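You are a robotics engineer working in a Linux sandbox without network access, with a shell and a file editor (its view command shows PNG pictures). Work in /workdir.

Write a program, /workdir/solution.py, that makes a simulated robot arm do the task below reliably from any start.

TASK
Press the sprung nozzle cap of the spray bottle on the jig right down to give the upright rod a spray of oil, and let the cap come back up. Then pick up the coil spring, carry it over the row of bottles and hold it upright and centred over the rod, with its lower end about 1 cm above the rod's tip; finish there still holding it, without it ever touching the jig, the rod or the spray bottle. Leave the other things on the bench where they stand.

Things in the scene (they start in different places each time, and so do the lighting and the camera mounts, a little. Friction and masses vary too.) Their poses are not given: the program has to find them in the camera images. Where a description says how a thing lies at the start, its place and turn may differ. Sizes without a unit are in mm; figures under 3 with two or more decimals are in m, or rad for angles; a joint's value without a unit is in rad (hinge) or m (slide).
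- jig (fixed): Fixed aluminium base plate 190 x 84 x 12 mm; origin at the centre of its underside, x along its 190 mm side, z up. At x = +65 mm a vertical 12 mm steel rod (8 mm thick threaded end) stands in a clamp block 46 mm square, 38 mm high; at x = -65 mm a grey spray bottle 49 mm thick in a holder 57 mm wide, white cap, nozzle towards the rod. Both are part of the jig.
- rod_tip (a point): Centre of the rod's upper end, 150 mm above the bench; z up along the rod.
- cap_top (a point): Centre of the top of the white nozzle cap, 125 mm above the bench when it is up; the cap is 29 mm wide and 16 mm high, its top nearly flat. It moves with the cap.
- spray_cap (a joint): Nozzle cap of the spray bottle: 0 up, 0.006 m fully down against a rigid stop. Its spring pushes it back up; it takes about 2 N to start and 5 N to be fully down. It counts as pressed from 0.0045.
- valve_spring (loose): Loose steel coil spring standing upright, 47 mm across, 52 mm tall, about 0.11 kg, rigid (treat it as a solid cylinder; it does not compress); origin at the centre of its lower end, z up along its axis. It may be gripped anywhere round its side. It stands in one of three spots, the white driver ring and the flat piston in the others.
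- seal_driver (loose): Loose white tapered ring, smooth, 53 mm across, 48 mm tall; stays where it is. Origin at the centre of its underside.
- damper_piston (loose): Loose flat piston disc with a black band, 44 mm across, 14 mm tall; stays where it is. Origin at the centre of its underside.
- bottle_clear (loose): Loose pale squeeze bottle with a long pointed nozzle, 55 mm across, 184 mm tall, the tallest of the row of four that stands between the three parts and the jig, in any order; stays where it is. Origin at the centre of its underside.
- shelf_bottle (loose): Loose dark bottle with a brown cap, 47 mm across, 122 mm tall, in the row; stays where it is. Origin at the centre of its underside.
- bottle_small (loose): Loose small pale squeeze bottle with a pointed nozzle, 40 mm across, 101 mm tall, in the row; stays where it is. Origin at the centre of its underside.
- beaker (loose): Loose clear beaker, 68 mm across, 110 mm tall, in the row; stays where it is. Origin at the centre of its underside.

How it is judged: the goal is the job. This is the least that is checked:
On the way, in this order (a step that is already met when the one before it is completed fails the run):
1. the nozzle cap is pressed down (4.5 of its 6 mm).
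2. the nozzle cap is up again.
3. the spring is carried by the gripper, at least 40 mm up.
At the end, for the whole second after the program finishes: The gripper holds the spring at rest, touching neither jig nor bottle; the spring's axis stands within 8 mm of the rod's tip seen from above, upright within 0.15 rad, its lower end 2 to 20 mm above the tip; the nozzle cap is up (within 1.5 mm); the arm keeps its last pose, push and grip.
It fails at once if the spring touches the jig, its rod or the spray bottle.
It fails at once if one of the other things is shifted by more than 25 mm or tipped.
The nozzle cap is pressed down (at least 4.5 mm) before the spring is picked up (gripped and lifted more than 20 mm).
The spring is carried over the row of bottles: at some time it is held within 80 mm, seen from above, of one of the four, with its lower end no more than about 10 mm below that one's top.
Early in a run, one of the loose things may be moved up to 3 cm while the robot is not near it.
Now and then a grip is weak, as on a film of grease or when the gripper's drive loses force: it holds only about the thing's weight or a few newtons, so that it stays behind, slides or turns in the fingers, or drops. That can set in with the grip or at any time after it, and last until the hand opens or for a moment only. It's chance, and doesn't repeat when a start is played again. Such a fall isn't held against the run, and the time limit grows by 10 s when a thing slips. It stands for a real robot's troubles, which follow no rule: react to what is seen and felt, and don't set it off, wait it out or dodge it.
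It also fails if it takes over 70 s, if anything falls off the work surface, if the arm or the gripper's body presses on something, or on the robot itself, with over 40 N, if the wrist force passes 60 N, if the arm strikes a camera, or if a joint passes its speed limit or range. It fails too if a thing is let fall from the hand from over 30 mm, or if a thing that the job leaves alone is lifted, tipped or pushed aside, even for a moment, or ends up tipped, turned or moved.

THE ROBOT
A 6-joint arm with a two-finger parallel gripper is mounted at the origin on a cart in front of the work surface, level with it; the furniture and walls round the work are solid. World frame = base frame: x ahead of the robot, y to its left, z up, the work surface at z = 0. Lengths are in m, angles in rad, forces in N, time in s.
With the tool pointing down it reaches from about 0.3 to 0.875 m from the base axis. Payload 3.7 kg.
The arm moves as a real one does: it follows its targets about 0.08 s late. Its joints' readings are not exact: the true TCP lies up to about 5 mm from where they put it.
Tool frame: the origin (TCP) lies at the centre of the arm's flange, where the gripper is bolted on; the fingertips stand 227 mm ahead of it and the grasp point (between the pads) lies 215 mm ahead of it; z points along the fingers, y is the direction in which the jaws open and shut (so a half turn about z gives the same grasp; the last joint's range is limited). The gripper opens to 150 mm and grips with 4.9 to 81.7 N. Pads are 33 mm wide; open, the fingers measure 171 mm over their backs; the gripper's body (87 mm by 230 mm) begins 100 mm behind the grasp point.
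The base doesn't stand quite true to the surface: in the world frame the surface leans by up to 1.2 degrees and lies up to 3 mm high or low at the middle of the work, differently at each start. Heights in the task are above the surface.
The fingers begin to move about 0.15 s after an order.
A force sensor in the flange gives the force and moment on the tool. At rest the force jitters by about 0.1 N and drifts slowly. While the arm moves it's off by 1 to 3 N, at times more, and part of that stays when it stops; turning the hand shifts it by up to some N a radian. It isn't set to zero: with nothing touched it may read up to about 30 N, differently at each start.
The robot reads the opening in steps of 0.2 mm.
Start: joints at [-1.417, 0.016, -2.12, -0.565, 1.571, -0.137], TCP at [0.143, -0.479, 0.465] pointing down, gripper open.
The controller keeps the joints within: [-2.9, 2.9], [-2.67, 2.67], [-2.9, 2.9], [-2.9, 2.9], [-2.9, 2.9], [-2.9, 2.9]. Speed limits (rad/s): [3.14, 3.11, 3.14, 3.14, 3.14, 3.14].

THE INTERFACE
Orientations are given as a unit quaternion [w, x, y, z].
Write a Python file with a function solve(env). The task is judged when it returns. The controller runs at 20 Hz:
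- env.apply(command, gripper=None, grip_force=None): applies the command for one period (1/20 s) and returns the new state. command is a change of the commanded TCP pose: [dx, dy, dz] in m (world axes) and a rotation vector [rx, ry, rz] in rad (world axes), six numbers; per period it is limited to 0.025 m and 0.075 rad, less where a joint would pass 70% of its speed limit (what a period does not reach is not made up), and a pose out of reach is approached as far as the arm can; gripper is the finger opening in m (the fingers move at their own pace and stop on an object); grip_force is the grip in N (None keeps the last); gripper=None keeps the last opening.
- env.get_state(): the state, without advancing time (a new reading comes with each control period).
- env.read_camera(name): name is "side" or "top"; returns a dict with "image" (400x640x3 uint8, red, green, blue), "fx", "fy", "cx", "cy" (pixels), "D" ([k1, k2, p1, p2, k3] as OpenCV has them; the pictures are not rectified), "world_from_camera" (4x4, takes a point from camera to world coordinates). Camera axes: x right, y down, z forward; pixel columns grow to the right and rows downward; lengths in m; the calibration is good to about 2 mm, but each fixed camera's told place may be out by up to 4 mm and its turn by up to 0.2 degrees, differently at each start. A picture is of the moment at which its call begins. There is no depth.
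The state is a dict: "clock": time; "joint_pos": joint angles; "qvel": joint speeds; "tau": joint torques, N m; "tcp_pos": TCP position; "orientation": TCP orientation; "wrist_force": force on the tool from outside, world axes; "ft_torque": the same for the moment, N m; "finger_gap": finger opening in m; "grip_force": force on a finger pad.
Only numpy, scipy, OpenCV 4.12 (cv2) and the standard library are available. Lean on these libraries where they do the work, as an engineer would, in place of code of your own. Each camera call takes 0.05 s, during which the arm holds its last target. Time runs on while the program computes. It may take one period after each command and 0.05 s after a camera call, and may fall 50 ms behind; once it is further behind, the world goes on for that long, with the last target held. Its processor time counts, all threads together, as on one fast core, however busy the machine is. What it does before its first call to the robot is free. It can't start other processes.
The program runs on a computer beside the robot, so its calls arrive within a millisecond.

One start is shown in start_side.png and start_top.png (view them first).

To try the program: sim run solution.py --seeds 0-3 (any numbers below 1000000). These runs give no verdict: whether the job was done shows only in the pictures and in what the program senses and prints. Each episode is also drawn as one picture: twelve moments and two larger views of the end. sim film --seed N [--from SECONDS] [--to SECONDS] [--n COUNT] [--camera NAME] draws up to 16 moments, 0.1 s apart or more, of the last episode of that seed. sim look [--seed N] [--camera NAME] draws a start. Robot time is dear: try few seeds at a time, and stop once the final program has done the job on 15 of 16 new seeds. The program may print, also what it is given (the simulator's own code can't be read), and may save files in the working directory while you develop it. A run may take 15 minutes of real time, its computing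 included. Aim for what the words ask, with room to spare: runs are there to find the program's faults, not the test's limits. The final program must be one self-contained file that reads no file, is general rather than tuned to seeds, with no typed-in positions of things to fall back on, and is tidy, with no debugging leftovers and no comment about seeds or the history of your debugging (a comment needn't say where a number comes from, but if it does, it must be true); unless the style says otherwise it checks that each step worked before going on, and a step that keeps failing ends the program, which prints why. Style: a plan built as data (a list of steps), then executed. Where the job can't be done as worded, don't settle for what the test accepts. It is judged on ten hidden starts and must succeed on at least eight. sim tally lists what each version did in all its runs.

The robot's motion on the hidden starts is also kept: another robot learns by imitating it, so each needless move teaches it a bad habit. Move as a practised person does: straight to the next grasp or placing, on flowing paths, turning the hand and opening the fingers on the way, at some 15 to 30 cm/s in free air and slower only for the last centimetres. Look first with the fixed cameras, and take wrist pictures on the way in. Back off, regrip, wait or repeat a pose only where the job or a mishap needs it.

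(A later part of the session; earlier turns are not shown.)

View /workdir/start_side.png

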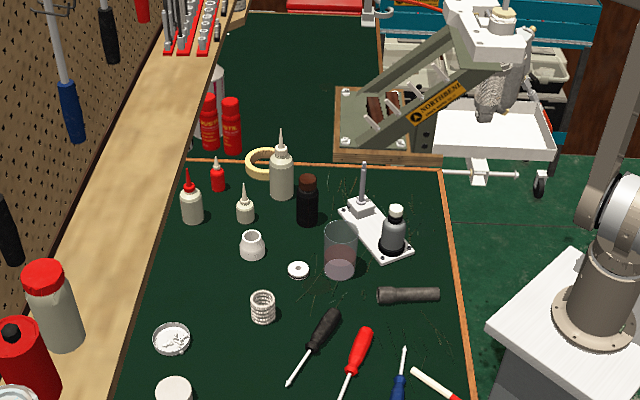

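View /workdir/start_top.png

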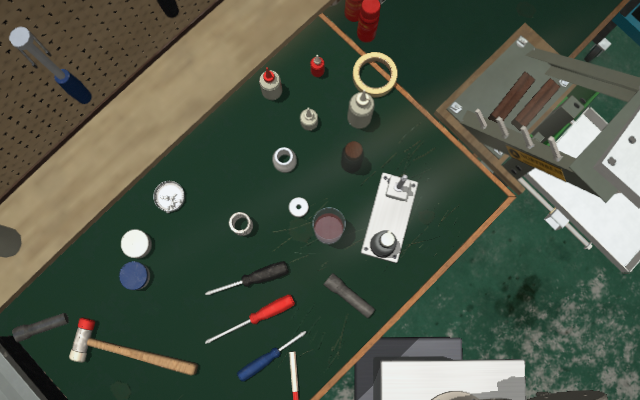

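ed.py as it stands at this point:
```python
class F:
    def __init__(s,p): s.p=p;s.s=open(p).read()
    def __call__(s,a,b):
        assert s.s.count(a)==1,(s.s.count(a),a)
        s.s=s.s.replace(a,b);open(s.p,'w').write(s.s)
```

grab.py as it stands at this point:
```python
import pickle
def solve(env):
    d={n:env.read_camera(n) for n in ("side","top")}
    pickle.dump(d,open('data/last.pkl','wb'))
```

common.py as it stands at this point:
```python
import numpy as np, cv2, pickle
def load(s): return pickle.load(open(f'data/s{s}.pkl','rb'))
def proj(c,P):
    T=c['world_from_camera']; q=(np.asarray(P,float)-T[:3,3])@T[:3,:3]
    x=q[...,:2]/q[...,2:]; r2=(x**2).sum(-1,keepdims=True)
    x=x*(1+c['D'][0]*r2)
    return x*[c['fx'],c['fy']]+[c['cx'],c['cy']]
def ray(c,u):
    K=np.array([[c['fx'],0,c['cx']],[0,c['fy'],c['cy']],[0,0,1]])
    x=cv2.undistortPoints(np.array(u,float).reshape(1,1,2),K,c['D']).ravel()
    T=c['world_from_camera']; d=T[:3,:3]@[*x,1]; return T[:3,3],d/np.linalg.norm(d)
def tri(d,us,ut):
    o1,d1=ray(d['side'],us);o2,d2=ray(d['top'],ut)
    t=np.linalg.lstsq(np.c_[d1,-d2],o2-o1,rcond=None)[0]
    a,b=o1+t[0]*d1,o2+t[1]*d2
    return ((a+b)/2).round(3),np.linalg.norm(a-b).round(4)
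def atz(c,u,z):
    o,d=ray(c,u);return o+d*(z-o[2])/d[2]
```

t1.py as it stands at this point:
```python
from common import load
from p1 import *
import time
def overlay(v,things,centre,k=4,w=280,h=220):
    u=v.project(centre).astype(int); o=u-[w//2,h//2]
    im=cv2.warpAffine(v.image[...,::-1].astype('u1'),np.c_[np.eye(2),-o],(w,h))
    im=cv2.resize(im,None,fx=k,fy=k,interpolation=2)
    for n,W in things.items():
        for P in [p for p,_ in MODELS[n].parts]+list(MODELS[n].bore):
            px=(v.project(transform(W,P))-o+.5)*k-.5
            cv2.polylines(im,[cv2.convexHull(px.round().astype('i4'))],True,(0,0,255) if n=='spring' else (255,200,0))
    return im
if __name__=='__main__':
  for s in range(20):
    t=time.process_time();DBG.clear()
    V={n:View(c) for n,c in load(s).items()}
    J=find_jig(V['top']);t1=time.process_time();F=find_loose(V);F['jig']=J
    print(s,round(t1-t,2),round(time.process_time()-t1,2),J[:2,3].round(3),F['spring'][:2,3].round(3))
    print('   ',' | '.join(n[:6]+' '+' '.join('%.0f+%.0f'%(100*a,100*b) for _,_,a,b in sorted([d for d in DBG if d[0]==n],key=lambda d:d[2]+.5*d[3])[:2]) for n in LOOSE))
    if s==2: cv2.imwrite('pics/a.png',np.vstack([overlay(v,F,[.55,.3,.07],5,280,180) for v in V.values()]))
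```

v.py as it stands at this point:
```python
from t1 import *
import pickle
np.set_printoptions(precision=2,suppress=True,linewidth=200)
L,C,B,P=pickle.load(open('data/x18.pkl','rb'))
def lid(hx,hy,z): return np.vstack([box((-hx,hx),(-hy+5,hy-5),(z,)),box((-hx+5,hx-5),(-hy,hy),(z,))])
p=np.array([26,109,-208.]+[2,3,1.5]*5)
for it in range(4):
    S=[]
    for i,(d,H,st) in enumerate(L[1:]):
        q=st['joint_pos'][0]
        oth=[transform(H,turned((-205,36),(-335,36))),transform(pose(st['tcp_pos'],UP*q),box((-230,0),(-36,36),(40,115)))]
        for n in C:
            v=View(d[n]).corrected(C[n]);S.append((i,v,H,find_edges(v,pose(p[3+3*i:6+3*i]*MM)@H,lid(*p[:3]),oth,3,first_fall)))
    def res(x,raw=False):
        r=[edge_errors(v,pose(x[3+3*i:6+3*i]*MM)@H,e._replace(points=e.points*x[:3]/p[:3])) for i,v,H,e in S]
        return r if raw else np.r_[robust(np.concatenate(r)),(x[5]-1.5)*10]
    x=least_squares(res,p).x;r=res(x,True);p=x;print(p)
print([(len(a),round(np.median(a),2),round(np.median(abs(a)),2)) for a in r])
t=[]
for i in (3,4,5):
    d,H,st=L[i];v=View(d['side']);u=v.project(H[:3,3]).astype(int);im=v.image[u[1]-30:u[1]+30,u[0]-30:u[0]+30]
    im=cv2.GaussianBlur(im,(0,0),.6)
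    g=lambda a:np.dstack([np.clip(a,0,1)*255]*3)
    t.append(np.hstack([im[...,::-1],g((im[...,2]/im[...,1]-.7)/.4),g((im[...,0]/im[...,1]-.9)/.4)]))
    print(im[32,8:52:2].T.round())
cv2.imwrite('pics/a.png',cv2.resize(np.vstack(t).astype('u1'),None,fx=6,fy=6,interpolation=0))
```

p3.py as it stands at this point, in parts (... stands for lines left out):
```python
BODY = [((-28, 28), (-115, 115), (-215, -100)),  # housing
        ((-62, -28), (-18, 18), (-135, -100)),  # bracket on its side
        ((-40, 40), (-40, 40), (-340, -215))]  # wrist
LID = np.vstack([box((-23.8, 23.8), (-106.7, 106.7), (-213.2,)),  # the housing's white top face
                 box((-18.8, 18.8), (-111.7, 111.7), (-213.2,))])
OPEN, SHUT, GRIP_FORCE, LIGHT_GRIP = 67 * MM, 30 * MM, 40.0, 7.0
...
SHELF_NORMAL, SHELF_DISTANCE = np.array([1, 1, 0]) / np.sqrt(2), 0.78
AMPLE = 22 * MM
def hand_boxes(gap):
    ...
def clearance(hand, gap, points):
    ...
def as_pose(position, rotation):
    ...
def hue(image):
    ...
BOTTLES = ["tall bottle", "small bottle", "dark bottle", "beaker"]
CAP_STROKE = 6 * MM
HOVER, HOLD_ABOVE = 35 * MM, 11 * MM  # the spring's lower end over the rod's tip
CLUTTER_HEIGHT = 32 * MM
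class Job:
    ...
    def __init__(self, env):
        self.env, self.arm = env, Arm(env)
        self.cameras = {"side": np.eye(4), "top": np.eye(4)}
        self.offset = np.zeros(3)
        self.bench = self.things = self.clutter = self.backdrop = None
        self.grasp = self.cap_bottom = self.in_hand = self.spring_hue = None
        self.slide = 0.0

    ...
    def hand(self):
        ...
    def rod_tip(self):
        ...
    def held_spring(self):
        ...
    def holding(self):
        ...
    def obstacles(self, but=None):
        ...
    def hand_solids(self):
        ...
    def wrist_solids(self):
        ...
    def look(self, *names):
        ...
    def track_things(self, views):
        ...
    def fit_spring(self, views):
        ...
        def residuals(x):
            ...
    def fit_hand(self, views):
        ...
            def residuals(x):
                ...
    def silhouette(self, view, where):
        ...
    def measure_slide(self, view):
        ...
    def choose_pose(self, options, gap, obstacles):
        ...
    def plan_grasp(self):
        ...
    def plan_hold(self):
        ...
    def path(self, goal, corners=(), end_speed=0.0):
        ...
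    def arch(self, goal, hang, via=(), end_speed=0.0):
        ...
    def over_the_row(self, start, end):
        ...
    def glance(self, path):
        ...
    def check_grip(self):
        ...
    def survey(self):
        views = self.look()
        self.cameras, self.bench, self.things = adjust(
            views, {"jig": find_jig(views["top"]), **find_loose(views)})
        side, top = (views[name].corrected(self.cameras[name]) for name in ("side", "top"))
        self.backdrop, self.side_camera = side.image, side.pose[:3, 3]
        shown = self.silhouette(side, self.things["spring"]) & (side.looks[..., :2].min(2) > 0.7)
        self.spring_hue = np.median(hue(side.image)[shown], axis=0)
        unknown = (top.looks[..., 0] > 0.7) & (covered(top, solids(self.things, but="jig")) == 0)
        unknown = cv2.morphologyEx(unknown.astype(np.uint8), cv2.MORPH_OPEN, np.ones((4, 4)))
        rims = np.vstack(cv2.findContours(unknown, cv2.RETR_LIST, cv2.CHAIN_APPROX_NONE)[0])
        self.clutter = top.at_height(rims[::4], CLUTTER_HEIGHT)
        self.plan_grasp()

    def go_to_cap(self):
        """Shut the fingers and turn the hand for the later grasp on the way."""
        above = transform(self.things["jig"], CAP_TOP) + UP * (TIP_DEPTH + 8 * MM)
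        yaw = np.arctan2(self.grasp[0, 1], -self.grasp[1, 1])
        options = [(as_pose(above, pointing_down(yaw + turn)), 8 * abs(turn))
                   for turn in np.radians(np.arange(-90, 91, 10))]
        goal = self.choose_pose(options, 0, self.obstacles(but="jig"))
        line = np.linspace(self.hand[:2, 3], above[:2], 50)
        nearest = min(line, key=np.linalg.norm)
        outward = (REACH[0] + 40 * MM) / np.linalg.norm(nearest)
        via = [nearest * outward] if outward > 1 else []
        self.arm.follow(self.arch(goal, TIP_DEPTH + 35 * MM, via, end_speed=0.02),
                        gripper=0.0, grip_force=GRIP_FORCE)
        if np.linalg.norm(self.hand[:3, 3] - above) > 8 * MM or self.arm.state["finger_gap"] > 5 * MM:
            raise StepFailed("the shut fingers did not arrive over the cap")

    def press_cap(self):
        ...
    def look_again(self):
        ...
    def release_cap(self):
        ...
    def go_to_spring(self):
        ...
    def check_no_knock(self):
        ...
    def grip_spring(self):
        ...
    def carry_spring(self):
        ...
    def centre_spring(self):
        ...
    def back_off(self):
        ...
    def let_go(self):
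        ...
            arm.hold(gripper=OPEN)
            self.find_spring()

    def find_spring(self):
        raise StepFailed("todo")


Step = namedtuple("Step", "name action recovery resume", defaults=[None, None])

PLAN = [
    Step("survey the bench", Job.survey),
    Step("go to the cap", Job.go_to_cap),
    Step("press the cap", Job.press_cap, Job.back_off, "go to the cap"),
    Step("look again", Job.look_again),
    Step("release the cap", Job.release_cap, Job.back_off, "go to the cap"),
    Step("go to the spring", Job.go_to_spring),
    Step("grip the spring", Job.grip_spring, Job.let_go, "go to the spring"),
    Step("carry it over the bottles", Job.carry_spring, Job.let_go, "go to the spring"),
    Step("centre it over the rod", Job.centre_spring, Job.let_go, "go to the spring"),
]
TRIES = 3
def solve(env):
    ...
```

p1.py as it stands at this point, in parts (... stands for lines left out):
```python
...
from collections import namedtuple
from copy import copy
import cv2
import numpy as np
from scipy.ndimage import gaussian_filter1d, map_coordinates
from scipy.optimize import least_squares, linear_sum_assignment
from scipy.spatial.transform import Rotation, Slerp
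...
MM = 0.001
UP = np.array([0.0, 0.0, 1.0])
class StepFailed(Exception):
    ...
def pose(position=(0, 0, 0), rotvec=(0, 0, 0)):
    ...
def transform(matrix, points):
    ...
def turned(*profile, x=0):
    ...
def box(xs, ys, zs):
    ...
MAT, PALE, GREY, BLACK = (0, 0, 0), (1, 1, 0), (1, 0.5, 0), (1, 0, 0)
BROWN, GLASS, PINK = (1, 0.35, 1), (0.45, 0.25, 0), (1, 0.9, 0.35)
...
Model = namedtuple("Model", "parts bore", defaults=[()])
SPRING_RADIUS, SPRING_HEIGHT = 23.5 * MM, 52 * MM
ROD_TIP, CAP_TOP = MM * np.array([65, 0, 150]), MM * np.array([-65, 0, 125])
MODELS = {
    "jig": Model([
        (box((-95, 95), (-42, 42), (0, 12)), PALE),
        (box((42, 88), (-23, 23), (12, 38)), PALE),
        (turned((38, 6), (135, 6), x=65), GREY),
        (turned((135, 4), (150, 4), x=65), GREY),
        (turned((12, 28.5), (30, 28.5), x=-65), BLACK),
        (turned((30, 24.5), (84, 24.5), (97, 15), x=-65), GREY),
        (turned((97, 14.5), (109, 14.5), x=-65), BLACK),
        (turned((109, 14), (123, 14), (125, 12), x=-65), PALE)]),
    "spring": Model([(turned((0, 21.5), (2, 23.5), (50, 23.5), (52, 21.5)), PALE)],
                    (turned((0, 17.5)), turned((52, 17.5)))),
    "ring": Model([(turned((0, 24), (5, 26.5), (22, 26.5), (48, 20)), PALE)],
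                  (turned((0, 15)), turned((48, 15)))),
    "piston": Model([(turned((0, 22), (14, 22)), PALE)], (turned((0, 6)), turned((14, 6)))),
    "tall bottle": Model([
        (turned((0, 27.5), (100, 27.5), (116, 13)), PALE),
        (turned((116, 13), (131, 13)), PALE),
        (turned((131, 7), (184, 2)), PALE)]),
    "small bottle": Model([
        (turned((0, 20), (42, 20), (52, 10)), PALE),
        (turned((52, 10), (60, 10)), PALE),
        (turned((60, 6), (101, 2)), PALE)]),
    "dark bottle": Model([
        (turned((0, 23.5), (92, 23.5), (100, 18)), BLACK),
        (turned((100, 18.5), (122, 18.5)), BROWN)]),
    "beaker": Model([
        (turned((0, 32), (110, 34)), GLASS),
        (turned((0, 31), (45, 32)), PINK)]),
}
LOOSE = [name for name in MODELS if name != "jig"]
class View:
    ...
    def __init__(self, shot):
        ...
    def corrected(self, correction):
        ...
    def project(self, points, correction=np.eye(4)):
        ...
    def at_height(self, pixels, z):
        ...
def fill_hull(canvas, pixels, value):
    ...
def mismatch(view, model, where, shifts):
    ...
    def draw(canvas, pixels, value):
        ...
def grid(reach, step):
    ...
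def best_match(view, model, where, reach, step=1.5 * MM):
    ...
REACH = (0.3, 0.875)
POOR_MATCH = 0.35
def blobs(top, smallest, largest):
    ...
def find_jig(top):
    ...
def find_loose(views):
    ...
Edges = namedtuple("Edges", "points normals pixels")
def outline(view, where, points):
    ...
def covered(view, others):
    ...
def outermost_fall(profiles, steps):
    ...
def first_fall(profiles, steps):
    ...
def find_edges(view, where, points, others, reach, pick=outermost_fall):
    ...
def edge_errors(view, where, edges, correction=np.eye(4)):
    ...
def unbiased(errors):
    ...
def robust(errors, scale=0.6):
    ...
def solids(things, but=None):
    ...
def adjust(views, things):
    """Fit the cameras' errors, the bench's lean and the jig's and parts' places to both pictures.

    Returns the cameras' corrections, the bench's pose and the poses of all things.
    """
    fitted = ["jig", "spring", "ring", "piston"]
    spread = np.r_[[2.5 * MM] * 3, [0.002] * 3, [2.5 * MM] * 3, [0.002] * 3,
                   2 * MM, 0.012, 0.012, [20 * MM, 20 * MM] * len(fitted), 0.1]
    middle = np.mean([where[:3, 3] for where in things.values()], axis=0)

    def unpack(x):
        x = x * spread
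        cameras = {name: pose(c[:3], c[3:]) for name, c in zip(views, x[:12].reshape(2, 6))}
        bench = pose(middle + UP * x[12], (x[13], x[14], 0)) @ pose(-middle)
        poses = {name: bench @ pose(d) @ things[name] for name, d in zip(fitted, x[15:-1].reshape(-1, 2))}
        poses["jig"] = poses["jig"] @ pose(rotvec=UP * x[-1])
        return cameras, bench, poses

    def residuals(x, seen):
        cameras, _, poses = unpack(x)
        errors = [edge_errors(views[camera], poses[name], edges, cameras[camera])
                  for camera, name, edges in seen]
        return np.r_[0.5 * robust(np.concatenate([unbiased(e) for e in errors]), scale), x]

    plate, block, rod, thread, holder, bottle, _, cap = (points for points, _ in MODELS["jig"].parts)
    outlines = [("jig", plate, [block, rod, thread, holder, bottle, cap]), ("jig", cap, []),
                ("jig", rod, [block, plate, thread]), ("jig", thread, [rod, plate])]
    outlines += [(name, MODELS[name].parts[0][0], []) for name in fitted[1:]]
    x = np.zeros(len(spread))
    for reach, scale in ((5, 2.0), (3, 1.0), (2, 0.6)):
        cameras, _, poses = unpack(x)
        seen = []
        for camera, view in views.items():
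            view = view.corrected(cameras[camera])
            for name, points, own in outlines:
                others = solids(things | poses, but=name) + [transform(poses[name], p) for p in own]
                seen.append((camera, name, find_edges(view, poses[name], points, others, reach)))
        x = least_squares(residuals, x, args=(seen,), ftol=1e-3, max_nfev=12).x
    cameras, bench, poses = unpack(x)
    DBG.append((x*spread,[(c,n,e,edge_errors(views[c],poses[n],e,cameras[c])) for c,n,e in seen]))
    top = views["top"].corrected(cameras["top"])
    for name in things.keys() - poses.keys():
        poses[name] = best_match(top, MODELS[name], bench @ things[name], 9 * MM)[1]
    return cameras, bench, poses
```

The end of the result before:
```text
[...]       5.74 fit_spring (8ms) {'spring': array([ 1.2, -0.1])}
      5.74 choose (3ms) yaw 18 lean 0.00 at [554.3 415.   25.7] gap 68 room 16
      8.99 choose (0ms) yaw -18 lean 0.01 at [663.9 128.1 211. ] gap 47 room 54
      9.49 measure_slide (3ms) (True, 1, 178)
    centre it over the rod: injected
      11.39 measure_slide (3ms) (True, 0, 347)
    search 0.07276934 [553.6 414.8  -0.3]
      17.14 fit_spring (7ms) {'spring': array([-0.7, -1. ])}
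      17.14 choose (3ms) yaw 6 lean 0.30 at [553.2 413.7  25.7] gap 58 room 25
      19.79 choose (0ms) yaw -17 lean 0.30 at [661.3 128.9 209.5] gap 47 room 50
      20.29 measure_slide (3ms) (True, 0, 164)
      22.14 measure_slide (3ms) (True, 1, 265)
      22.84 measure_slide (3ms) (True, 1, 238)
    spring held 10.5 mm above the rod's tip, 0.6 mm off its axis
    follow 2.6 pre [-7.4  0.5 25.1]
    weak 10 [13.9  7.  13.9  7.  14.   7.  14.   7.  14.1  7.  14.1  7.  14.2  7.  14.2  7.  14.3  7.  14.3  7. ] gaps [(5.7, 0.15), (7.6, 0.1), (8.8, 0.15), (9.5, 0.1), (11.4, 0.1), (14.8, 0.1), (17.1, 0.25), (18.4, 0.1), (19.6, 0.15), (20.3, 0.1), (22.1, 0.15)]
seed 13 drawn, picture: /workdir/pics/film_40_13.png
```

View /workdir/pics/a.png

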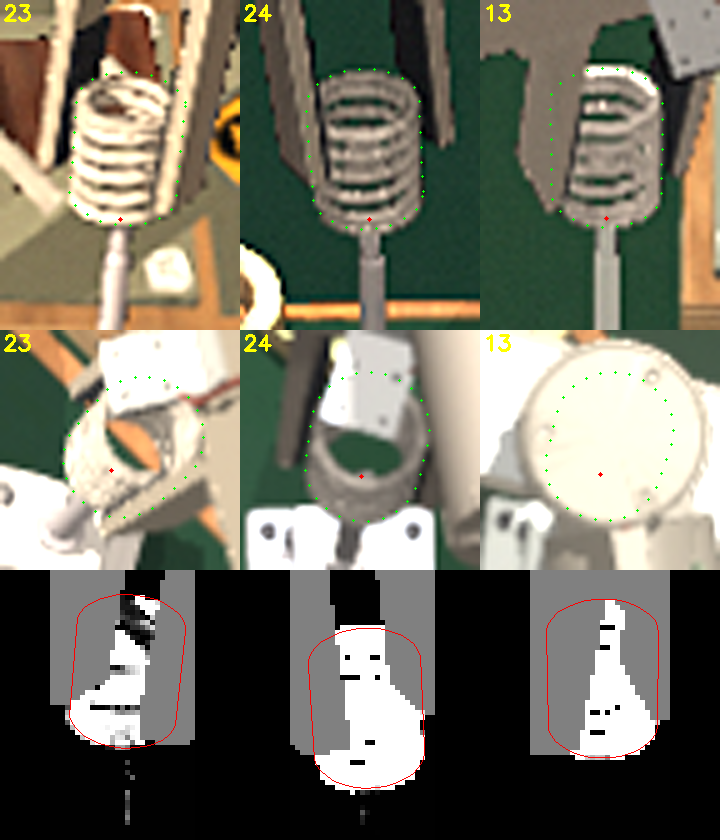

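```bash
cd /workdir; cat p1.py p2.py p3.py | grep -v '#D$\|DBG' > solution.py
python3 - <<'E'
from ed import F
R=F('solution.py')
R("self.clutter = self.backdrop = None","self.clutter = self.backdrop = self.side_camera = None")
R("    def residuals(x, seen):","    def residuals(x, seen, scale):")
R("args=(seen,)","args=(seen, scale)")
R("    spread = np.r_[","    # Expected size of each unknown: each camera's shift and turn, the bench's height and lean,\n    # the fitted things' places, the jig's turn.\n    spread = np.r_[")
R('''Step = namedtuple(''','''# A failed step runs its recovery, if any, and the plan goes on from `resume` (else the same step).
Step = namedtuple(''')
R("        unknown = (top","        # Whatever else lies on the mat (tools, the jig's plate) is kept clear of as low clutter.\n        unknown = (top")
R("if outward > 1 else []","if outward > 1 else []  # keep within reach, round the base")
R('''        for _ in range(12):''','''        for _ in range(12):''')
E
awk 'length>110{print FILENAME": "FNR" "length}' solution.py; python3 -m pyflakes solution.py; wc -l solution.py; sed -n '/^# -* the job/,$p' solution.py
```

```text
solution.py: 631 111
solution.py: 650 112
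976 solution.py
# ---------------------------------------------------------------- the job

BOTTLES = ["tall bottle", "small bottle", "dark bottle", "beaker"]
CAP_STROKE = 6 * MM
HOVER, HOLD_ABOVE = 35 * MM, 11 * MM  # the spring's lower end over the rod's tip
CLUTTER_HEIGHT = 32 * MM


class Job:
    """What is known of the scene, and the steps that act on it.

    Places are as the cameras see them; `offset` takes the arm's readings to those.
    """

    def __init__(self, env):
        self.env, self.arm = env, Arm(env)
        self.cameras = {"side": np.eye(4), "top": np.eye(4)}
        self.offset = np.zeros(3)
        self.bench = self.things = self.clutter = self.backdrop = self.side_camera = None
        self.grasp = self.opening = self.cap_bottom = self.in_hand = self.spring_hue = None
        self.slide = 0.0

    # ---- knowledge

    @property
    def hand(self):
        return pose(self.offset) @ self.arm.hand

    @property
    def rod_tip(self):
        return transform(self.things["jig"], ROD_TIP)

    @property
    def held_spring(self):
        return self.hand @ self.in_hand @ pose(-UP * self.slide)

    @property
    def holding(self):
        return abs(self.arm.state["finger_gap"] - 2 * SPRING_RADIUS) < 3 * MM

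    def obstacles(self, but=None):
        return np.vstack(solids(self.things, but) + [self.clutter])

    def hand_solids(self):
        return [transform(self.hand, box(*b)) for b in hand_boxes(self.arm.state["finger_gap"])]

    def wrist_solids(self):
        link = pose(self.arm.state["tcp_pos"], UP * self.arm.state["joint_pos"][0])
        return [transform(self.hand, turned((-205, 38), (-340, 38))),
                transform(link, box((-230, 0), (-38, 38), (40, 115)))]

    # ---- looking

    def look(self, *names):
        return {name: View(self.env.read_camera(name)).corrected(self.cameras[name])
                for name in names or self.cameras}

    def track_things(self, views):
        """Find the loose things near where they last stood. True if one has been moved."""
        shifts = grid(36 * MM, 1.5 * MM)
        unmoved = np.linalg.norm(shifts, axis=1) < 2.5 * MM
        moved = False
        for name in LOOSE:
            costs = sum(np.minimum(mismatch(view, MODELS[name], self.things[name], shifts), POOR_MATCH)
                        for view in views.values())
            if costs.min() < costs[unmoved].min() - 0.04:
                self.things[name] = pose(shifts[costs.argmin()]) @ self.things[name]
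                moved = True
        return moved

    def fit_spring(self, views):
        """Refine the standing spring's place from its outline."""
        where = self.things["spring"]
        others = solids(self.things, but="spring") + self.hand_solids() + self.wrist_solids()
        seen = [(view, find_edges(view, where, MODELS["spring"].parts[0][0], others, 3))
                for view in views.values()]

        def residuals(x):
            errors = [unbiased(edge_errors(view, where @ pose(x * MM), edges)) for view, edges in seen]
            return np.r_[robust(np.concatenate(errors)), x / 1.5]

        self.things["spring"] = where @ pose(MM * least_squares(residuals, np.zeros(2), method="lm").x)

    def fit_hand(self, views):
        """Refine the offset of the arm's readings from the outline of the housing's top face."""
        prior = self.offset
        for reach, scale in ((5, 1.5), (2, 0.6)):
            hand, start = self.hand, self.offset
            seen = [(view, find_edges(view, hand, LID, self.wrist_solids(), reach, first_fall))
                    for view in views.values()]
            if sum(len(edges.points) for _, edges in seen) < 25:
                return False

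            def residuals(x):
                errors = [edge_errors(view, pose(x * MM) @ hand, edges) for view, edges in seen]
                return np.r_[0.5 * robust(np.concatenate(errors), scale),
                             (x + (start - prior) / MM) / [4, 4, 1]]

            self.offset = start + MM * least_squares(residuals, np.zeros(3), method="lm", ftol=1e-3).x
        return True

    def silhouette(self, view, where):
        pixels = view.project(transform(where, MODELS["spring"].parts[0][0]))
        return fill_hull(np.zeros(view.image.shape[:2], np.uint8), pixels, 1) > 0

    def measure_slide(self, view):
        """See how far the spring has slid down in the fingers, by its hue against the backdrop's.

        Returns False if too little of it shows.
        """
        where, shape = self.hand @ self.in_hand, MODELS["spring"].parts[0][0]
        slides = MM * np.arange(-6, 46)
        outlines = view.project(transform(where, shape - slides[:, None, None] * UP))
        corner = np.maximum(outlines.min((0, 1)).astype(int) - 2, 0)
        far = np.maximum(outlines.max((0, 1)).astype(int) + 3, corner + 1)
        window = np.s_[corner[1]:far[1], corner[0]:far[0]]
        now, before = view.image[window], self.backdrop[window]
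        unlike_spring = np.linalg.norm(hue(now) - self.spring_hue, axis=2)
        unlike_backdrop = np.linalg.norm(hue(now) - hue(before), axis=2)
        unchanged = np.abs(now - before).max(2) < 8
        evidence = np.where(unchanged, -1, np.clip((unlike_backdrop - unlike_spring) / 0.04, -1, 1))
        evidence[covered(view, self.hand_solids())[window] > 0] = 0
        scores = np.array([(fill_hull(np.zeros(evidence.shape, np.uint8), pixels - corner, 1) * evidence).sum()
                           for pixels in outlines])
        if scores.max() < 25:
            return False
        self.slide = slides[gaussian_filter1d(scores, 1.5).argmax()]
        return True

    # ---- planning

    def choose(self, options, obstacles):
        """Of some options for the hand, one with room about it that takes little turning
        and lets the side camera see between the fingers."""
        hands = np.array([option.hand for option in options])
        place, present = hands[0, :3, 3], self.hand
        sight = place[:2] - self.side_camera[:2]
        hidden = np.abs(hands[:, :2, 1] @ sight) / np.linalg.norm(sight)
        turns = np.angle((hands[:, :2, 1] @ [1, 1j]) / (present[:2, 1] @ [1, 1j]))
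        swing = np.angle((place[:2] @ [1, 1j]) / (present[:2, 3] @ [1, 1j]))
        last_joint = self.arm.state["joint_pos"][5] + swing - turns
        costs = np.array([option.cost for option in options]) + np.abs(turns) + 5 * np.maximum(hidden - 0.45, 0)
        near = obstacles[np.linalg.norm(obstacles[:, :2] - place[:2], axis=1) < 0.16]
        best, best_cost, best_room = None, np.inf, 0.0
        for k in np.argsort(costs):
            if costs[k] < best_cost and abs(last_joint[k]) < 2.6:
                room = clearance(hands[k], options[k].gap, near)
                cost = costs[k] + 0.03 * (max(AMPLE - room, 0) / MM) ** 2 + 100 * (room < SCANT)
                if cost < best_cost:
                    best, best_cost, best_room = options[k], cost, room
        if best_room < SCANT:
            raise StepFailed("there is no room for the hand")
        return best

    def plan_grasp(self):
        spring = self.things["spring"]
        turns = [pose(rotvec=UP * yaw) @ pose(rotvec=(np.pi, 0, 0)) for yaw in YAWS]
        leans = [(pose(rotvec=(0, lean, 0)), 12 * abs(lean)) for lean in (0, -0.15, 0.15, -0.3, 0.3)]
        places = [(pose(transform(spring, UP * height * MM)), cost) for height, cost in ((26, 0), (36, 1.5))]
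        options = [Option(place @ turn @ lean, gap, place_cost + lean_cost + gap_cost)
                   for place, place_cost in places for lean, lean_cost in leans for turn in turns
                   for gap, gap_cost in ((OPEN, 0), (BARELY_OPEN, 2.5))]
        self.grasp, self.opening, _ = self.choose(options, self.obstacles(but="spring"))

    def plan_hold(self):
        """The hand's pose that has the spring upright a little way over the rod."""
        options = [Option(pose(self.rod_tip + UP * HOVER, UP * yaw) @ np.linalg.inv(self.in_hand),
                          2 * SPRING_RADIUS, 0) for yaw in YAWS]
        return self.choose(options, self.obstacles(but="spring")).hand

    def path(self, goal, corners=(), end_speed=0.0):
        return self.arm.path([corner - self.offset for corner in (*corners, goal[:3, 3])],
                             Rotation.from_matrix(goal[:3, :3]), end_speed)

    def arch(self, goal, hang, via=(), end_speed=0.0):
        """A path up, across and down to a pose, `hang` above whatever stands along the way."""
        here, there = self.arm.position + self.offset, goal[:3, 3]
        aligned = np.allclose(goal[:3, :3], self.hand[:3, :3], atol=0.12)
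        if aligned and np.linalg.norm((there - here)[:2]) < 10 * MM:
            return self.path(goal, end_speed=end_speed)
        stops = np.array([here[:2], *via, there[:2]])
        along = distances(stops)
        line = resample(stops, along, np.linspace(0, along[-1], 40))
        points = self.obstacles()
        beside = np.linalg.norm(points[:, None, :2] - line, axis=2).min(1) < 75 * MM
        height = max(points[beside, 2].max(initial=0) + hang, here[2] + 2 * MM, there[2] + 10 * MM)
        if any(SHELF_DISTANCE - stop @ SHELF_NORMAL[:2] < 0.14 for stop in via):
            height = max(height, OVER_SHELF)
        return self.path(goal, [np.r_[stop, height] for stop in stops], end_speed)

    def over_the_row(self, start, end):
        """The least detour, if any is needed, that passes right over one of the bottles."""
        detours = []
        for name in BOTTLES:
            bottle = self.things[name][:2, 3]
            line = np.linspace(start[:2], end[:2], 50)[10:-5]
            aside = min(line - bottle, key=np.linalg.norm)
            if np.linalg.norm(aside) < 40 * MM:
                return []
            detours.append(bottle + 25 * MM * aside / np.linalg.norm(aside))
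        return [min(detours, key=lambda via: distances(np.array([start[:2], via, end[:2]]))[-1])]

    def glance(self, path):
        """Take a side picture on the move: the arm is sent ahead for the period that it takes."""
        (first, _), (second, rotation) = path.pop(0), path.pop(0)
        half_turn = Rotation.from_rotvec(0.75 * (rotation * self.arm.rotation.inv()).as_rotvec())
        self.arm.command((first + second) / 2, half_turn * self.arm.rotation)
        return self.look("side")

    def check_grip(self):
        if not self.holding:
            raise StepFailed("the spring is not between the fingers")

    # ---- steps

    def survey(self):
        views = self.look()
        self.cameras, self.bench, self.things = adjust(
            views, {"jig": find_jig(views["top"]), **find_loose(views)})
        side, top = (views[name].corrected(self.cameras[name]) for name in ("side", "top"))
        self.backdrop, self.side_camera = side.image, side.pose[:3, 3]
        shown = self.silhouette(side, self.things["spring"]) & (side.looks[..., :2].min(2) > 0.7)
        self.spring_hue = np.median(hue(side.image)[shown], axis=0)
        # Whatever else lies on the mat (tools, the jig's plate) is kept clear of as low clutter.
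        unknown = (top.looks[..., 0] > 0.7) & (covered(top, solids(self.things, but="jig")) == 0)
        unknown = cv2.morphologyEx(unknown.astype(np.uint8), cv2.MORPH_OPEN, np.ones((4, 4)))
        rims = np.vstack(cv2.findContours(unknown, cv2.RETR_LIST, cv2.CHAIN_APPROX_NONE)[0])
        self.clutter = top.at_height(rims[::4], CLUTTER_HEIGHT)
        self.plan_grasp()

    def go_to_cap(self):
        """Shut the fingers and turn the hand for the later grasp on the way."""
        above = transform(self.things["jig"], CAP_TOP) + UP * (TIP_DEPTH + 8 * MM)
        yaw = np.arctan2(self.grasp[0, 1], -self.grasp[1, 1])
        options = [Option(as_pose(above, pointing_down(yaw + turn)), 0, 8 * abs(turn))
                   for turn in np.radians(np.arange(-90, 91, 10))]
        goal = self.choose(options, self.obstacles(but="jig")).hand
        line = np.linspace(self.hand[:2, 3], above[:2], 50)
        nearest = min(line, key=np.linalg.norm)
        outward = (REACH[0] + 40 * MM) / np.linalg.norm(nearest)
        via = [nearest * outward] if outward > 1 else []  # keep within reach, round the base
        self.arm.follow(self.arch(goal, TIP_DEPTH + 35 * MM, via, end_speed=0.02),
                        gripper=0.0, grip_force=GRIP_FORCE)
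        if np.linalg.norm(self.hand[:3, 3] - above) > 8 * MM or self.arm.state["finger_gap"] > 5 * MM:
            raise StepFailed("the shut fingers did not arrive over the cap")

    def press_cap(self):
        """Push down until the cap meets its stop, creeping for the last of its stroke."""
        arm = self.arm
        bottom = transform(self.things["jig"], CAP_TOP)[2] - CAP_STROKE + TIP_DEPTH
        heights, forces = [arm.hand[2, 3]], [arm.state["wrist_force"][2]]
        free, touch = forces[0], heights[0]
        while forces[-1] - free < 8:
            if heights[-1] < bottom - 10 * MM:
                raise StepFailed("the fingers did not meet the cap's stop")
            if forces[-1] - free < 1.2:
                free, touch = np.median(forces[-7:]), heights[-1]
            nearly_down = touch - heights[-1] > 3.8 * MM or forces[-1] - free > 4.5
            arm.command(arm.position - UP * (0.25 if nearly_down else 0.9) * MM, arm.rotation)
            heights.append(arm.hand[2, 3])
            forces.append(arm.state["wrist_force"][2])
        if touch - heights[-1] < 4.5 * MM:
            raise StepFailed("what the fingers pressed did not give way like the cap")
        self.cap_bottom = heights[-1]
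        self.offset[2] = bottom - self.cap_bottom
        print(f"cap pressed to its stop, {(touch - heights[-1]) / MM:.1f} mm from the first touch")

    def look_again(self):
        """While the bottle sprays, see where the hand truly is and whether anything was moved."""
        views = self.look()
        self.fit_hand(views)
        self.track_things(views)
        self.fit_spring(views)
        self.plan_grasp()

    def release_cap(self):
        """Rise slowly; the cap has come up if it is felt to follow the fingers."""
        arm, rises, forces = self.arm, [], []
        while arm.hand[2, 3] < self.cap_bottom + CAP_STROKE + 2 * MM:
            arm.command(arm.position + UP * 1.3 * MM, arm.rotation)
            rises.append(arm.hand[2, 3] - self.cap_bottom)
            forces.append(arm.state["wrist_force"][2])
        if np.interp(4.5 * MM, rises, forces) - forces[-1] < 0.7:
            raise StepFailed("the cap did not come back up")

    def go_to_spring(self):
        """Open the fingers at the top of the arch, and look once more as the descent begins."""
        arm = self.arm
        path = self.arch(self.grasp, TIP_DEPTH + 30 * MM)
        top = max(position[2] for position, _ in path)
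        free = arm.state["wrist_force"]
        looked = top < self.grasp[2, 3] + 60 * MM
        while path:
            arm.command(*path.pop(0), gripper=self.opening if arm.position[2] > top - 20 * MM else None)
            if not looked and len(path) > 3 and np.linalg.norm((path[-1][0] - arm.position)[:2]) < 40 * MM:
                looked = True
                if self.track_things(self.glance(path)):
                    arm.brake()
                    self.fit_spring(self.look("side"))
                    self.plan_grasp()
                    path = self.arch(self.grasp, TIP_DEPTH + 30 * MM)
            if np.linalg.norm(arm.state["wrist_force"] - free) > 18:
                raise StepFailed("the hand has run into something")
        if np.linalg.norm((self.hand - self.grasp)[:3, 3]) > 10 * MM:
            raise StepFailed("the hand did not arrive at the spring")

    def grip_spring(self):
        """Shut the fingers, and meanwhile see where the hand stands to the spring."""
        arm = self.arm
        arm.hold(4, gripper=SHUT, grip_force=GRIP_FORCE)
        views = self.look()
        self.fit_hand(views)
        for _ in range(12):
            arm.hold()
            if arm.state["grip_force"] > GRIP_FORCE / 2 or arm.state["finger_gap"] < SHUT + 5 * MM:
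                break
        self.in_hand, self.slide = np.linalg.inv(self.hand) @ self.things["spring"], 0.0
        self.in_hand[1, 3] = 0  # the jaws centre it
        self.things["spring"] = self.held_spring
        self.check_grip()
        if arm.state["grip_force"] < GRIP_FORCE / 4:
            raise StepFailed("the grip is weak")
        side = views["side"]
        shown = self.silhouette(side, self.held_spring) & (side.looks[..., :2].min(2) > 0.7)
        bare = shown & (covered(side, self.hand_solids() + solids(self.things, but="spring")) == 0)
        if bare.sum() > 20:
            self.spring_hue = np.median(hue(side.image)[bare], axis=0)

    def carry_spring(self):
        """Carry it over the bottles to the rod, with a glance at it in the fingers on the way up."""
        arm, goal, start = self.arm, self.plan_hold(), self.held_spring[:3, 3]
        hang = self.hand[2, 3] - start[2] + 40 * MM
        path = self.arch(goal, hang, self.over_the_row(start, self.rod_tip))
        looked = False
        while path:
            arm.command(*path.pop(0))
            self.check_grip()
            if not looked and self.held_spring[2, 3] > start[2] + 40 * MM:
                looked = True
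                self.measure_slide(self.glance(path)["side"])
                if self.slide > 8 * MM:
                    raise StepFailed("the spring is slipping")

    def centre_spring(self):
        """See how the spring stands to the rod's tip and take up the difference, until there is none."""
        arm = self.arm
        for _ in range(6):
            arm.hold(3)
            views, slide = self.look(), self.slide
            self.check_grip()
            if not (self.fit_hand(views) and self.measure_slide(views["side"])):
                continue
            gripped_length = SPRING_HEIGHT + TIP_DEPTH - self.in_hand[2, 3] - self.slide
            if gripped_length < 12 * MM:
                raise StepFailed("the spring is slipping")
            creeping = self.slide > max(slide + 1.5 * MM, 4.5 * MM)
            spring = self.held_spring[:3, 3] - self.rod_tip
            error = UP * (HOVER if creeping else HOLD_ABOVE) - spring
            if not creeping and np.linalg.norm(error[:2]) < 2.5 * MM and abs(error[2]) < 3.5 * MM:
                print(f"spring held {spring[2] / MM:.1f} mm above the rod's tip, "
                      f"{np.linalg.norm(spring[:2]) / MM:.1f} mm off its axis")
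                return
            arm.follow(arm.path([arm.position + error], arm.rotation))
        raise StepFailed("the spring is not seen to come to rest over the rod")

    # ---- recoveries

    def back_off(self):
        self.arm.follow(self.arm.path([self.arm.position + UP * 30 * MM], self.arm.rotation))
        self.arm.hold(3)
        self.fit_hand(self.look())

    def let_go(self):
        """Stand the spring back in its place if it is still held, open the hand, and find it anew."""
        arm = self.arm
        arm.brake()
        if self.holding:
            self.measure_slide(self.look("side")["side"])
            above = pose(UP * (max(self.slide, 0) + 10 * MM)) @ self.grasp
            if self.hand[2, 3] > above[2, 3]:
                path = self.arch(above, self.grasp[2, 3] + 45 * MM)
                while path and self.holding:
                    arm.command(*path.pop(0))
                arm.brake()
        if self.holding:
            # Under a light grip the bench pushes the spring back up between the fingers.
            arm.hold(2, grip_force=LIGHT_GRIP)
            arm.follow(self.path(self.grasp))
            arm.hold(6, gripper=self.opening)
        else:
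            arm.hold(gripper=self.opening)
            self.find_spring()

    def find_spring(self):
        """Find the spring where it stood if it stayed behind; else clear the view and search."""
        arm, model = self.arm, MODELS["spring"]
        arm.hold(6)
        side = self.look("side")["side"]
        cost, where = best_match(side, model, self.things["spring"], 12 * MM)
        if cost > GOOD_MATCH or np.linalg.norm((self.hand - self.grasp)[:2, 3]) > 10 * MM:
            aside = self.hand
            aside[:3, 3] = transform(self.things["jig"], CAP_TOP) + UP * 0.11
            arm.follow(self.arch(aside, TIP_DEPTH + 30 * MM))
            arm.hold(3)
            where = self.search_bench()
        self.things["spring"] = where
        self.fit_spring(self.look())
        self.plan_grasp()

    def search_bench(self):
        views, model = self.look(), MODELS["spring"]
        self.track_things(views)
        top = views["top"]
        others = np.array([self.things[name][:2, 3] for name in LOOSE if name != "spring"])
        found = [best_match(top, model, self.bench @ pose(spot[:2]), 15 * MM)
                 for spot in top.at_height(blobs(top, 13 * MM, 46 * MM), SPRING_HEIGHT / 2)
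                 if np.linalg.norm(others - spot[:2], axis=1).min() > 35 * MM]
        cost, where = min(found, key=lambda f: f[0], default=(1, None))
        if cost > GOOD_MATCH:
            raise StepFailed("the spring is not seen standing upright on the bench")
        return where

    def withdraw(self):
        """After a knock, go straight up and look at everything again."""
        arm = self.arm
        arm.command(arm.hand[:3, 3], arm.rotation)
        arm.follow(arm.path([arm.position + UP * 80 * MM], arm.rotation))
        arm.hold(3)
        self.look_again()


# A failed step runs its recovery, if any, and the plan goes on from `resume` (else the same step).
Step = namedtuple("Step", "name action recovery resume", defaults=[None, None])

PLAN = [
    Step("survey the bench", Job.survey),
    Step("go to the cap", Job.go_to_cap),
    Step("press the cap", Job.press_cap, Job.back_off, "go to the cap"),
    Step("look again", Job.look_again),
    Step("release the cap", Job.release_cap, Job.back_off, "go to the cap"),
    Step("go to the spring", Job.go_to_spring, Job.withdraw),
    Step("grip the spring", Job.grip_spring, Job.let_go, "go to the spring"),
    Step("carry it over the bottles", Job.carry_spring, Job.let_go, "go to the spring"),
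    Step("centre it over the rod", Job.centre_spring, Job.let_go, "go to the spring"),
]
TRIES = 3


def solve(env):
    job, names = Job(env), [step.name for step in PLAN]
    failures, index = dict.fromkeys(names, 0), 0
    while index < len(PLAN):
        step = PLAN[index]
        try:
            step.action(job)
            index += 1
        except StepFailed as reason:
            failures[step.name] += 1
            print(f"{step.name}: {reason}")
            try:
                if failures[step.name] == TRIES:
                    raise StepFailed(f"this step has failed {TRIES} times")
                if step.recovery:
                    step.recovery(job)
            except StepFailed as final:
                print(f"giving up: {final}")
                return
            index = names.index(step.resume or step.name)
```

```bash
cd /workdir; python3 - <<'E'
from ed import F
R=F('solution.py')
R('''return abs(self.arm.state["finger_gap"] - 2 * SPRING_RADIUS) < 3 * MM''','''return SHUT + 6 * MM < self.arm.state["finger_gap"] < 2 * SPRING_RADIUS + 6 * MM''')
R('''            if not (self.fit_hand(views) and self.measure_slide(views["side"])):''','''            self.fit_hand(views)
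            if not self.measure_slide(views["side"]):''')
R('''< 25:
                return False

            def''','''< 25:
                return

            def''')
R('''ftol=1e-3).x
        return True
''','''ftol=1e-3).x
''')
R("half_turn = ","turn = ");R("half_turn * ","turn * ")
R('''        scores = np.array([(fill_hull(np.zeros(evidence.shape, np.uint8), pixels - corner, 1) * evidence).sum()
                           for pixels in outlines])''','''        masks = [fill_hull(np.zeros(evidence.shape, np.uint8), pixels - corner, 1) for pixels in outlines]
        scores = (np.array(masks) * evidence).sum((1, 2))''')
R('''        costs = np.array([option.cost for option in options]) + np.abs(turns) + 5 * np.maximum(hidden - 0.45, 0)''','''        costs = np.abs(turns) + 5 * np.maximum(hidden - 0.45, 0) + [option.cost for option in options]''')
E
grep -n 'DBG\|#D\|pickle\|open(\|seed' solution.py; sim run solution.py --seeds 1000-1003; sim run solution.py --seeds 1004-1007
```

```text
seed 1000: ran (12.68 s, 0.98 s of it while the program computed)
  peaks (forces smoothed over 0.04 s; joint_speed as a share of its limit): {'wrist_N': 13.39, 'joint_speed': 0.42}
  printed:
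    cap pressed to its stop, 6.5 mm from the first touch
    spring held 10.3 mm above the rod's tip, 0.5 mm off its axis
seed 1001: ran (13.09 s, 0.69 s of it while the program computed)
  peaks (forces smoothed over 0.04 s; joint_speed as a share of its limit): {'wrist_N': 17.9, 'joint_speed': 0.33}
  printed:
    cap pressed to its stop, 6.7 mm from the first touch
    spring held 10.8 mm above the rod's tip, 0.6 mm off its axis
seed 1002: ran (12.29 s, 0.84 s of it while the program computed)
  peaks (forces smoothed over 0.04 s; joint_speed as a share of its limit): {'wrist_N': 15.44, 'joint_speed': 0.36}
  printed:
    cap pressed to its stop, 6.5 mm from the first touch
    spring held 10.0 mm above the rod's tip, 1.0 mm off its axis
seed 1003: ran (12.76 s, 0.81 s of it while the program computed)
  peaks (forces smoothed over 0.04 s; joint_speed as a share of its limit): {'wrist_N': 14.63, 'joint_speed': 0.4}
  printed:
    cap pressed to its stop, 6.7 mm from the first touch
    spring held 9.7 mm above the rod's tip, 0.4 mm off its axis
seed 1000 drawn, picture: /workdir/pics/film_44_1000.png
seed 1001 drawn, picture: /workdir/pics/film_44_1001.png
seed 1002 drawn, picture: /workdir/pics/film_44_1002.png
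seed 1003 drawn, picture: /workdir/pics/film_44_1003.png
4 run
seed 1004: ran (13.22 s, 0.88 s of it while the program computed)
  peaks (forces smoothed over 0.04 s; joint_speed as a share of its limit): {'wrist_N': 15.06, 'joint_speed': 0.34}
  printed:
    cap pressed to its stop, 6.3 mm from the first touch
    spring held 11.6 mm above the rod's tip, 0.7 mm off its axis
seed 1005: ran (13.14 s, 0.94 s of it while the program computed)
  peaks (forces smoothed over 0.04 s; joint_speed as a share of its limit): {'wrist_N': 14.87, 'joint_speed': 0.35}
  printed:
    cap pressed to its stop, 6.2 mm from the first touch
    spring held 10.8 mm above the rod's tip, 0.8 mm off its axis
seed 1006: stopped at 4.17 s: the arm or the gripper's body pressed on something with over 40 N (4.17 s, 1.01 s of it while the program computed)
  peaks (forces smoothed over 0.04 s; joint_speed as a share of its limit): {'wrist_N': 74.03, 'joint_speed': 0.39}
seed 1007: ran (12.56 s, 0.71 s of it while the program computed)
  peaks (forces smoothed over 0.04 s; joint_speed as a share of its limit): {'wrist_N': 15.31, 'joint_speed': 0.31}
  printed:
    cap pressed to its stop, 6.9 mm from the first touch
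    spring held 10.7 mm above the rod's tip, 0.8 mm off its axis
seed 1004 drawn, picture: /workdir/pics/film_48_1004.png
seed 1005 drawn, picture: /workdir/pics/film_48_1005.png
seed 1006 drawn, picture: /workdir/pics/film_48_1006.png
seed 1007 drawn, picture: /workdir/pics/film_48_1007.png
4 run
```

View /workdir/pics/film_48_1006.png

```bash
cd /workdir; sim run grab.py --seeds 1006 >/dev/null; mv data/last.pkl data/s1006.pkl; cat > v.py <<'E'
from solution import *
from common import load
from t1 import overlay
V={n:View(c) for n,c in load(1006).items()}
F=find_loose(V);F['jig']=find_jig(V['top']);print(F['jig'].round(3),[best_match(v,MODELS['jig'],F['jig'],.012)[0] for v in V.values()])
C,B,P=adjust(V,F);print(B.round(4),C)
cv2.imwrite('pics/a.png',np.vstack([overlay(V[n].corrected(C[n]),P,[.55,.2,.05],3,440,260) for n in V]))
E
python3 v.py
```

View /workdir/pics/a.png

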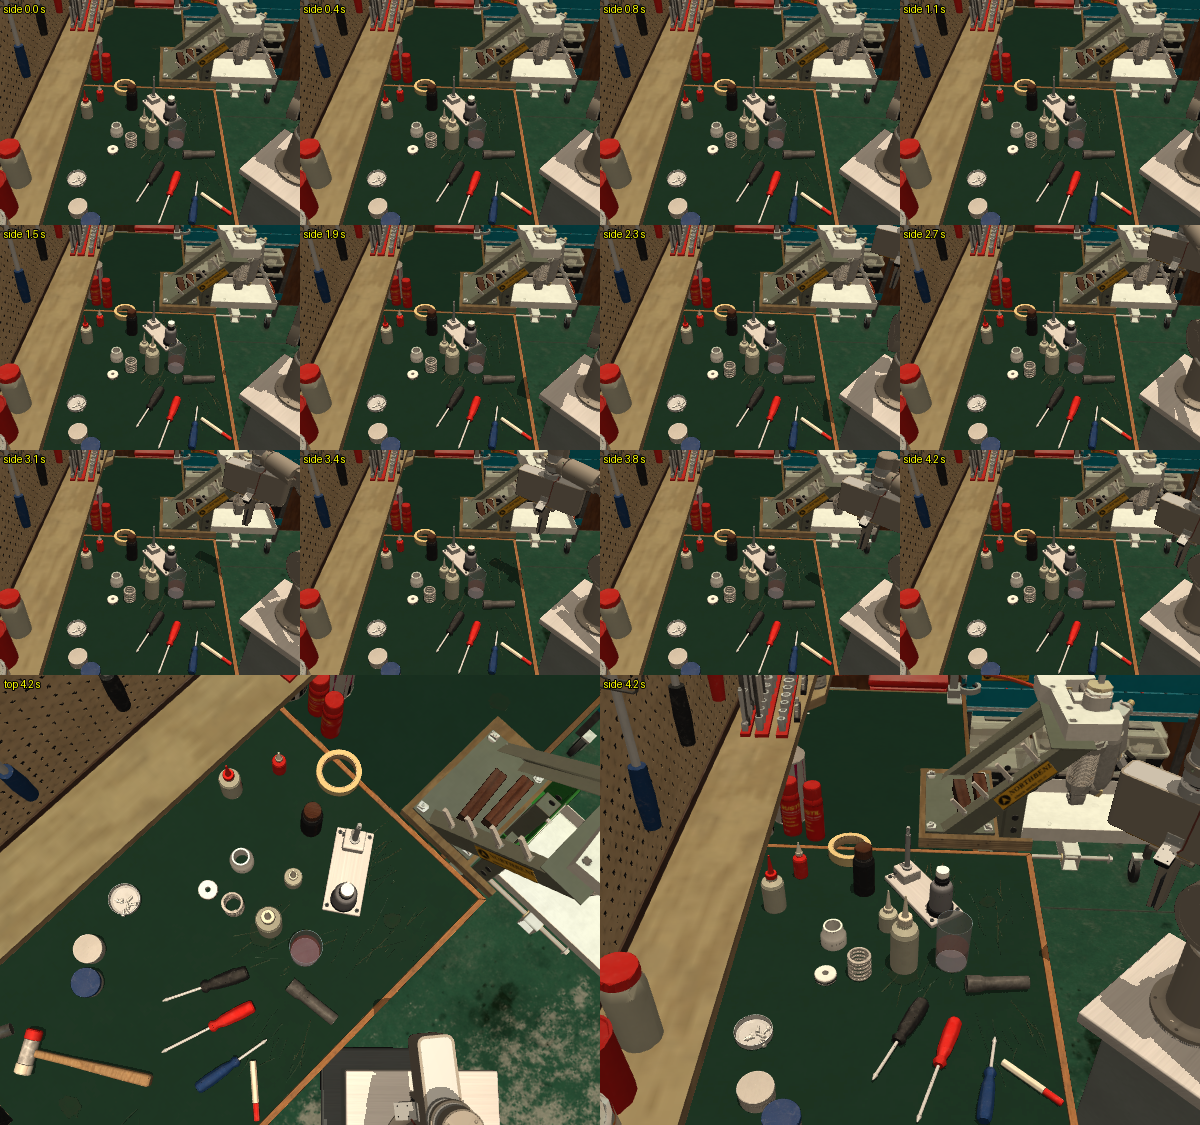

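```text
[[ 0.052  0.999  0.     0.107]
 [-0.999  0.052  0.    -0.018]
 [ 0.     0.     1.     0.   ]
 [ 0.     0.     0.     1.   ]] [np.float32(0.37876573), np.float32(0.22036903)]
[[ 1.     -0.     -0.0043  0.    ]
 [-0.      0.9999 -0.0103  0.    ]
 [ 0.0043  0.0103  0.9999 -0.005 ]
 [ 0.      0.      0.      1.    ]] {'side': array([[ 9.99999938e-01,  3.50702922e-04,  1.04049719e-05,
         1.87808971e-04],
       [-3.50702962e-04,  9.99999938e-01,  3.88582784e-06,
         2.44382158e-04],
       [-1.04036085e-05, -3.88947666e-06,  1.00000000e+00,
         1.25475224e-03],
       [ 0.00000000e+00,  0.00000000e+00,  0.00000000e+00,
         1.00000000e+00]]), 'top': array([[ 9.99999873e-01, -3.35602633e-04, -3.75784097e-04,
        -5.36938217e-04],
       [ 3.35729155e-04,  9.99999887e-01,  3.36675610e-04,
         2.20294512e-04],
       [ 3.75671065e-04, -3.36801729e-04,  9.99999873e-01,
        -1.12354694e-03],
       [ 0.00000000e+00,  0.00000000e+00,  0.00000000e+00,
         1.00000000e+00]])}
```

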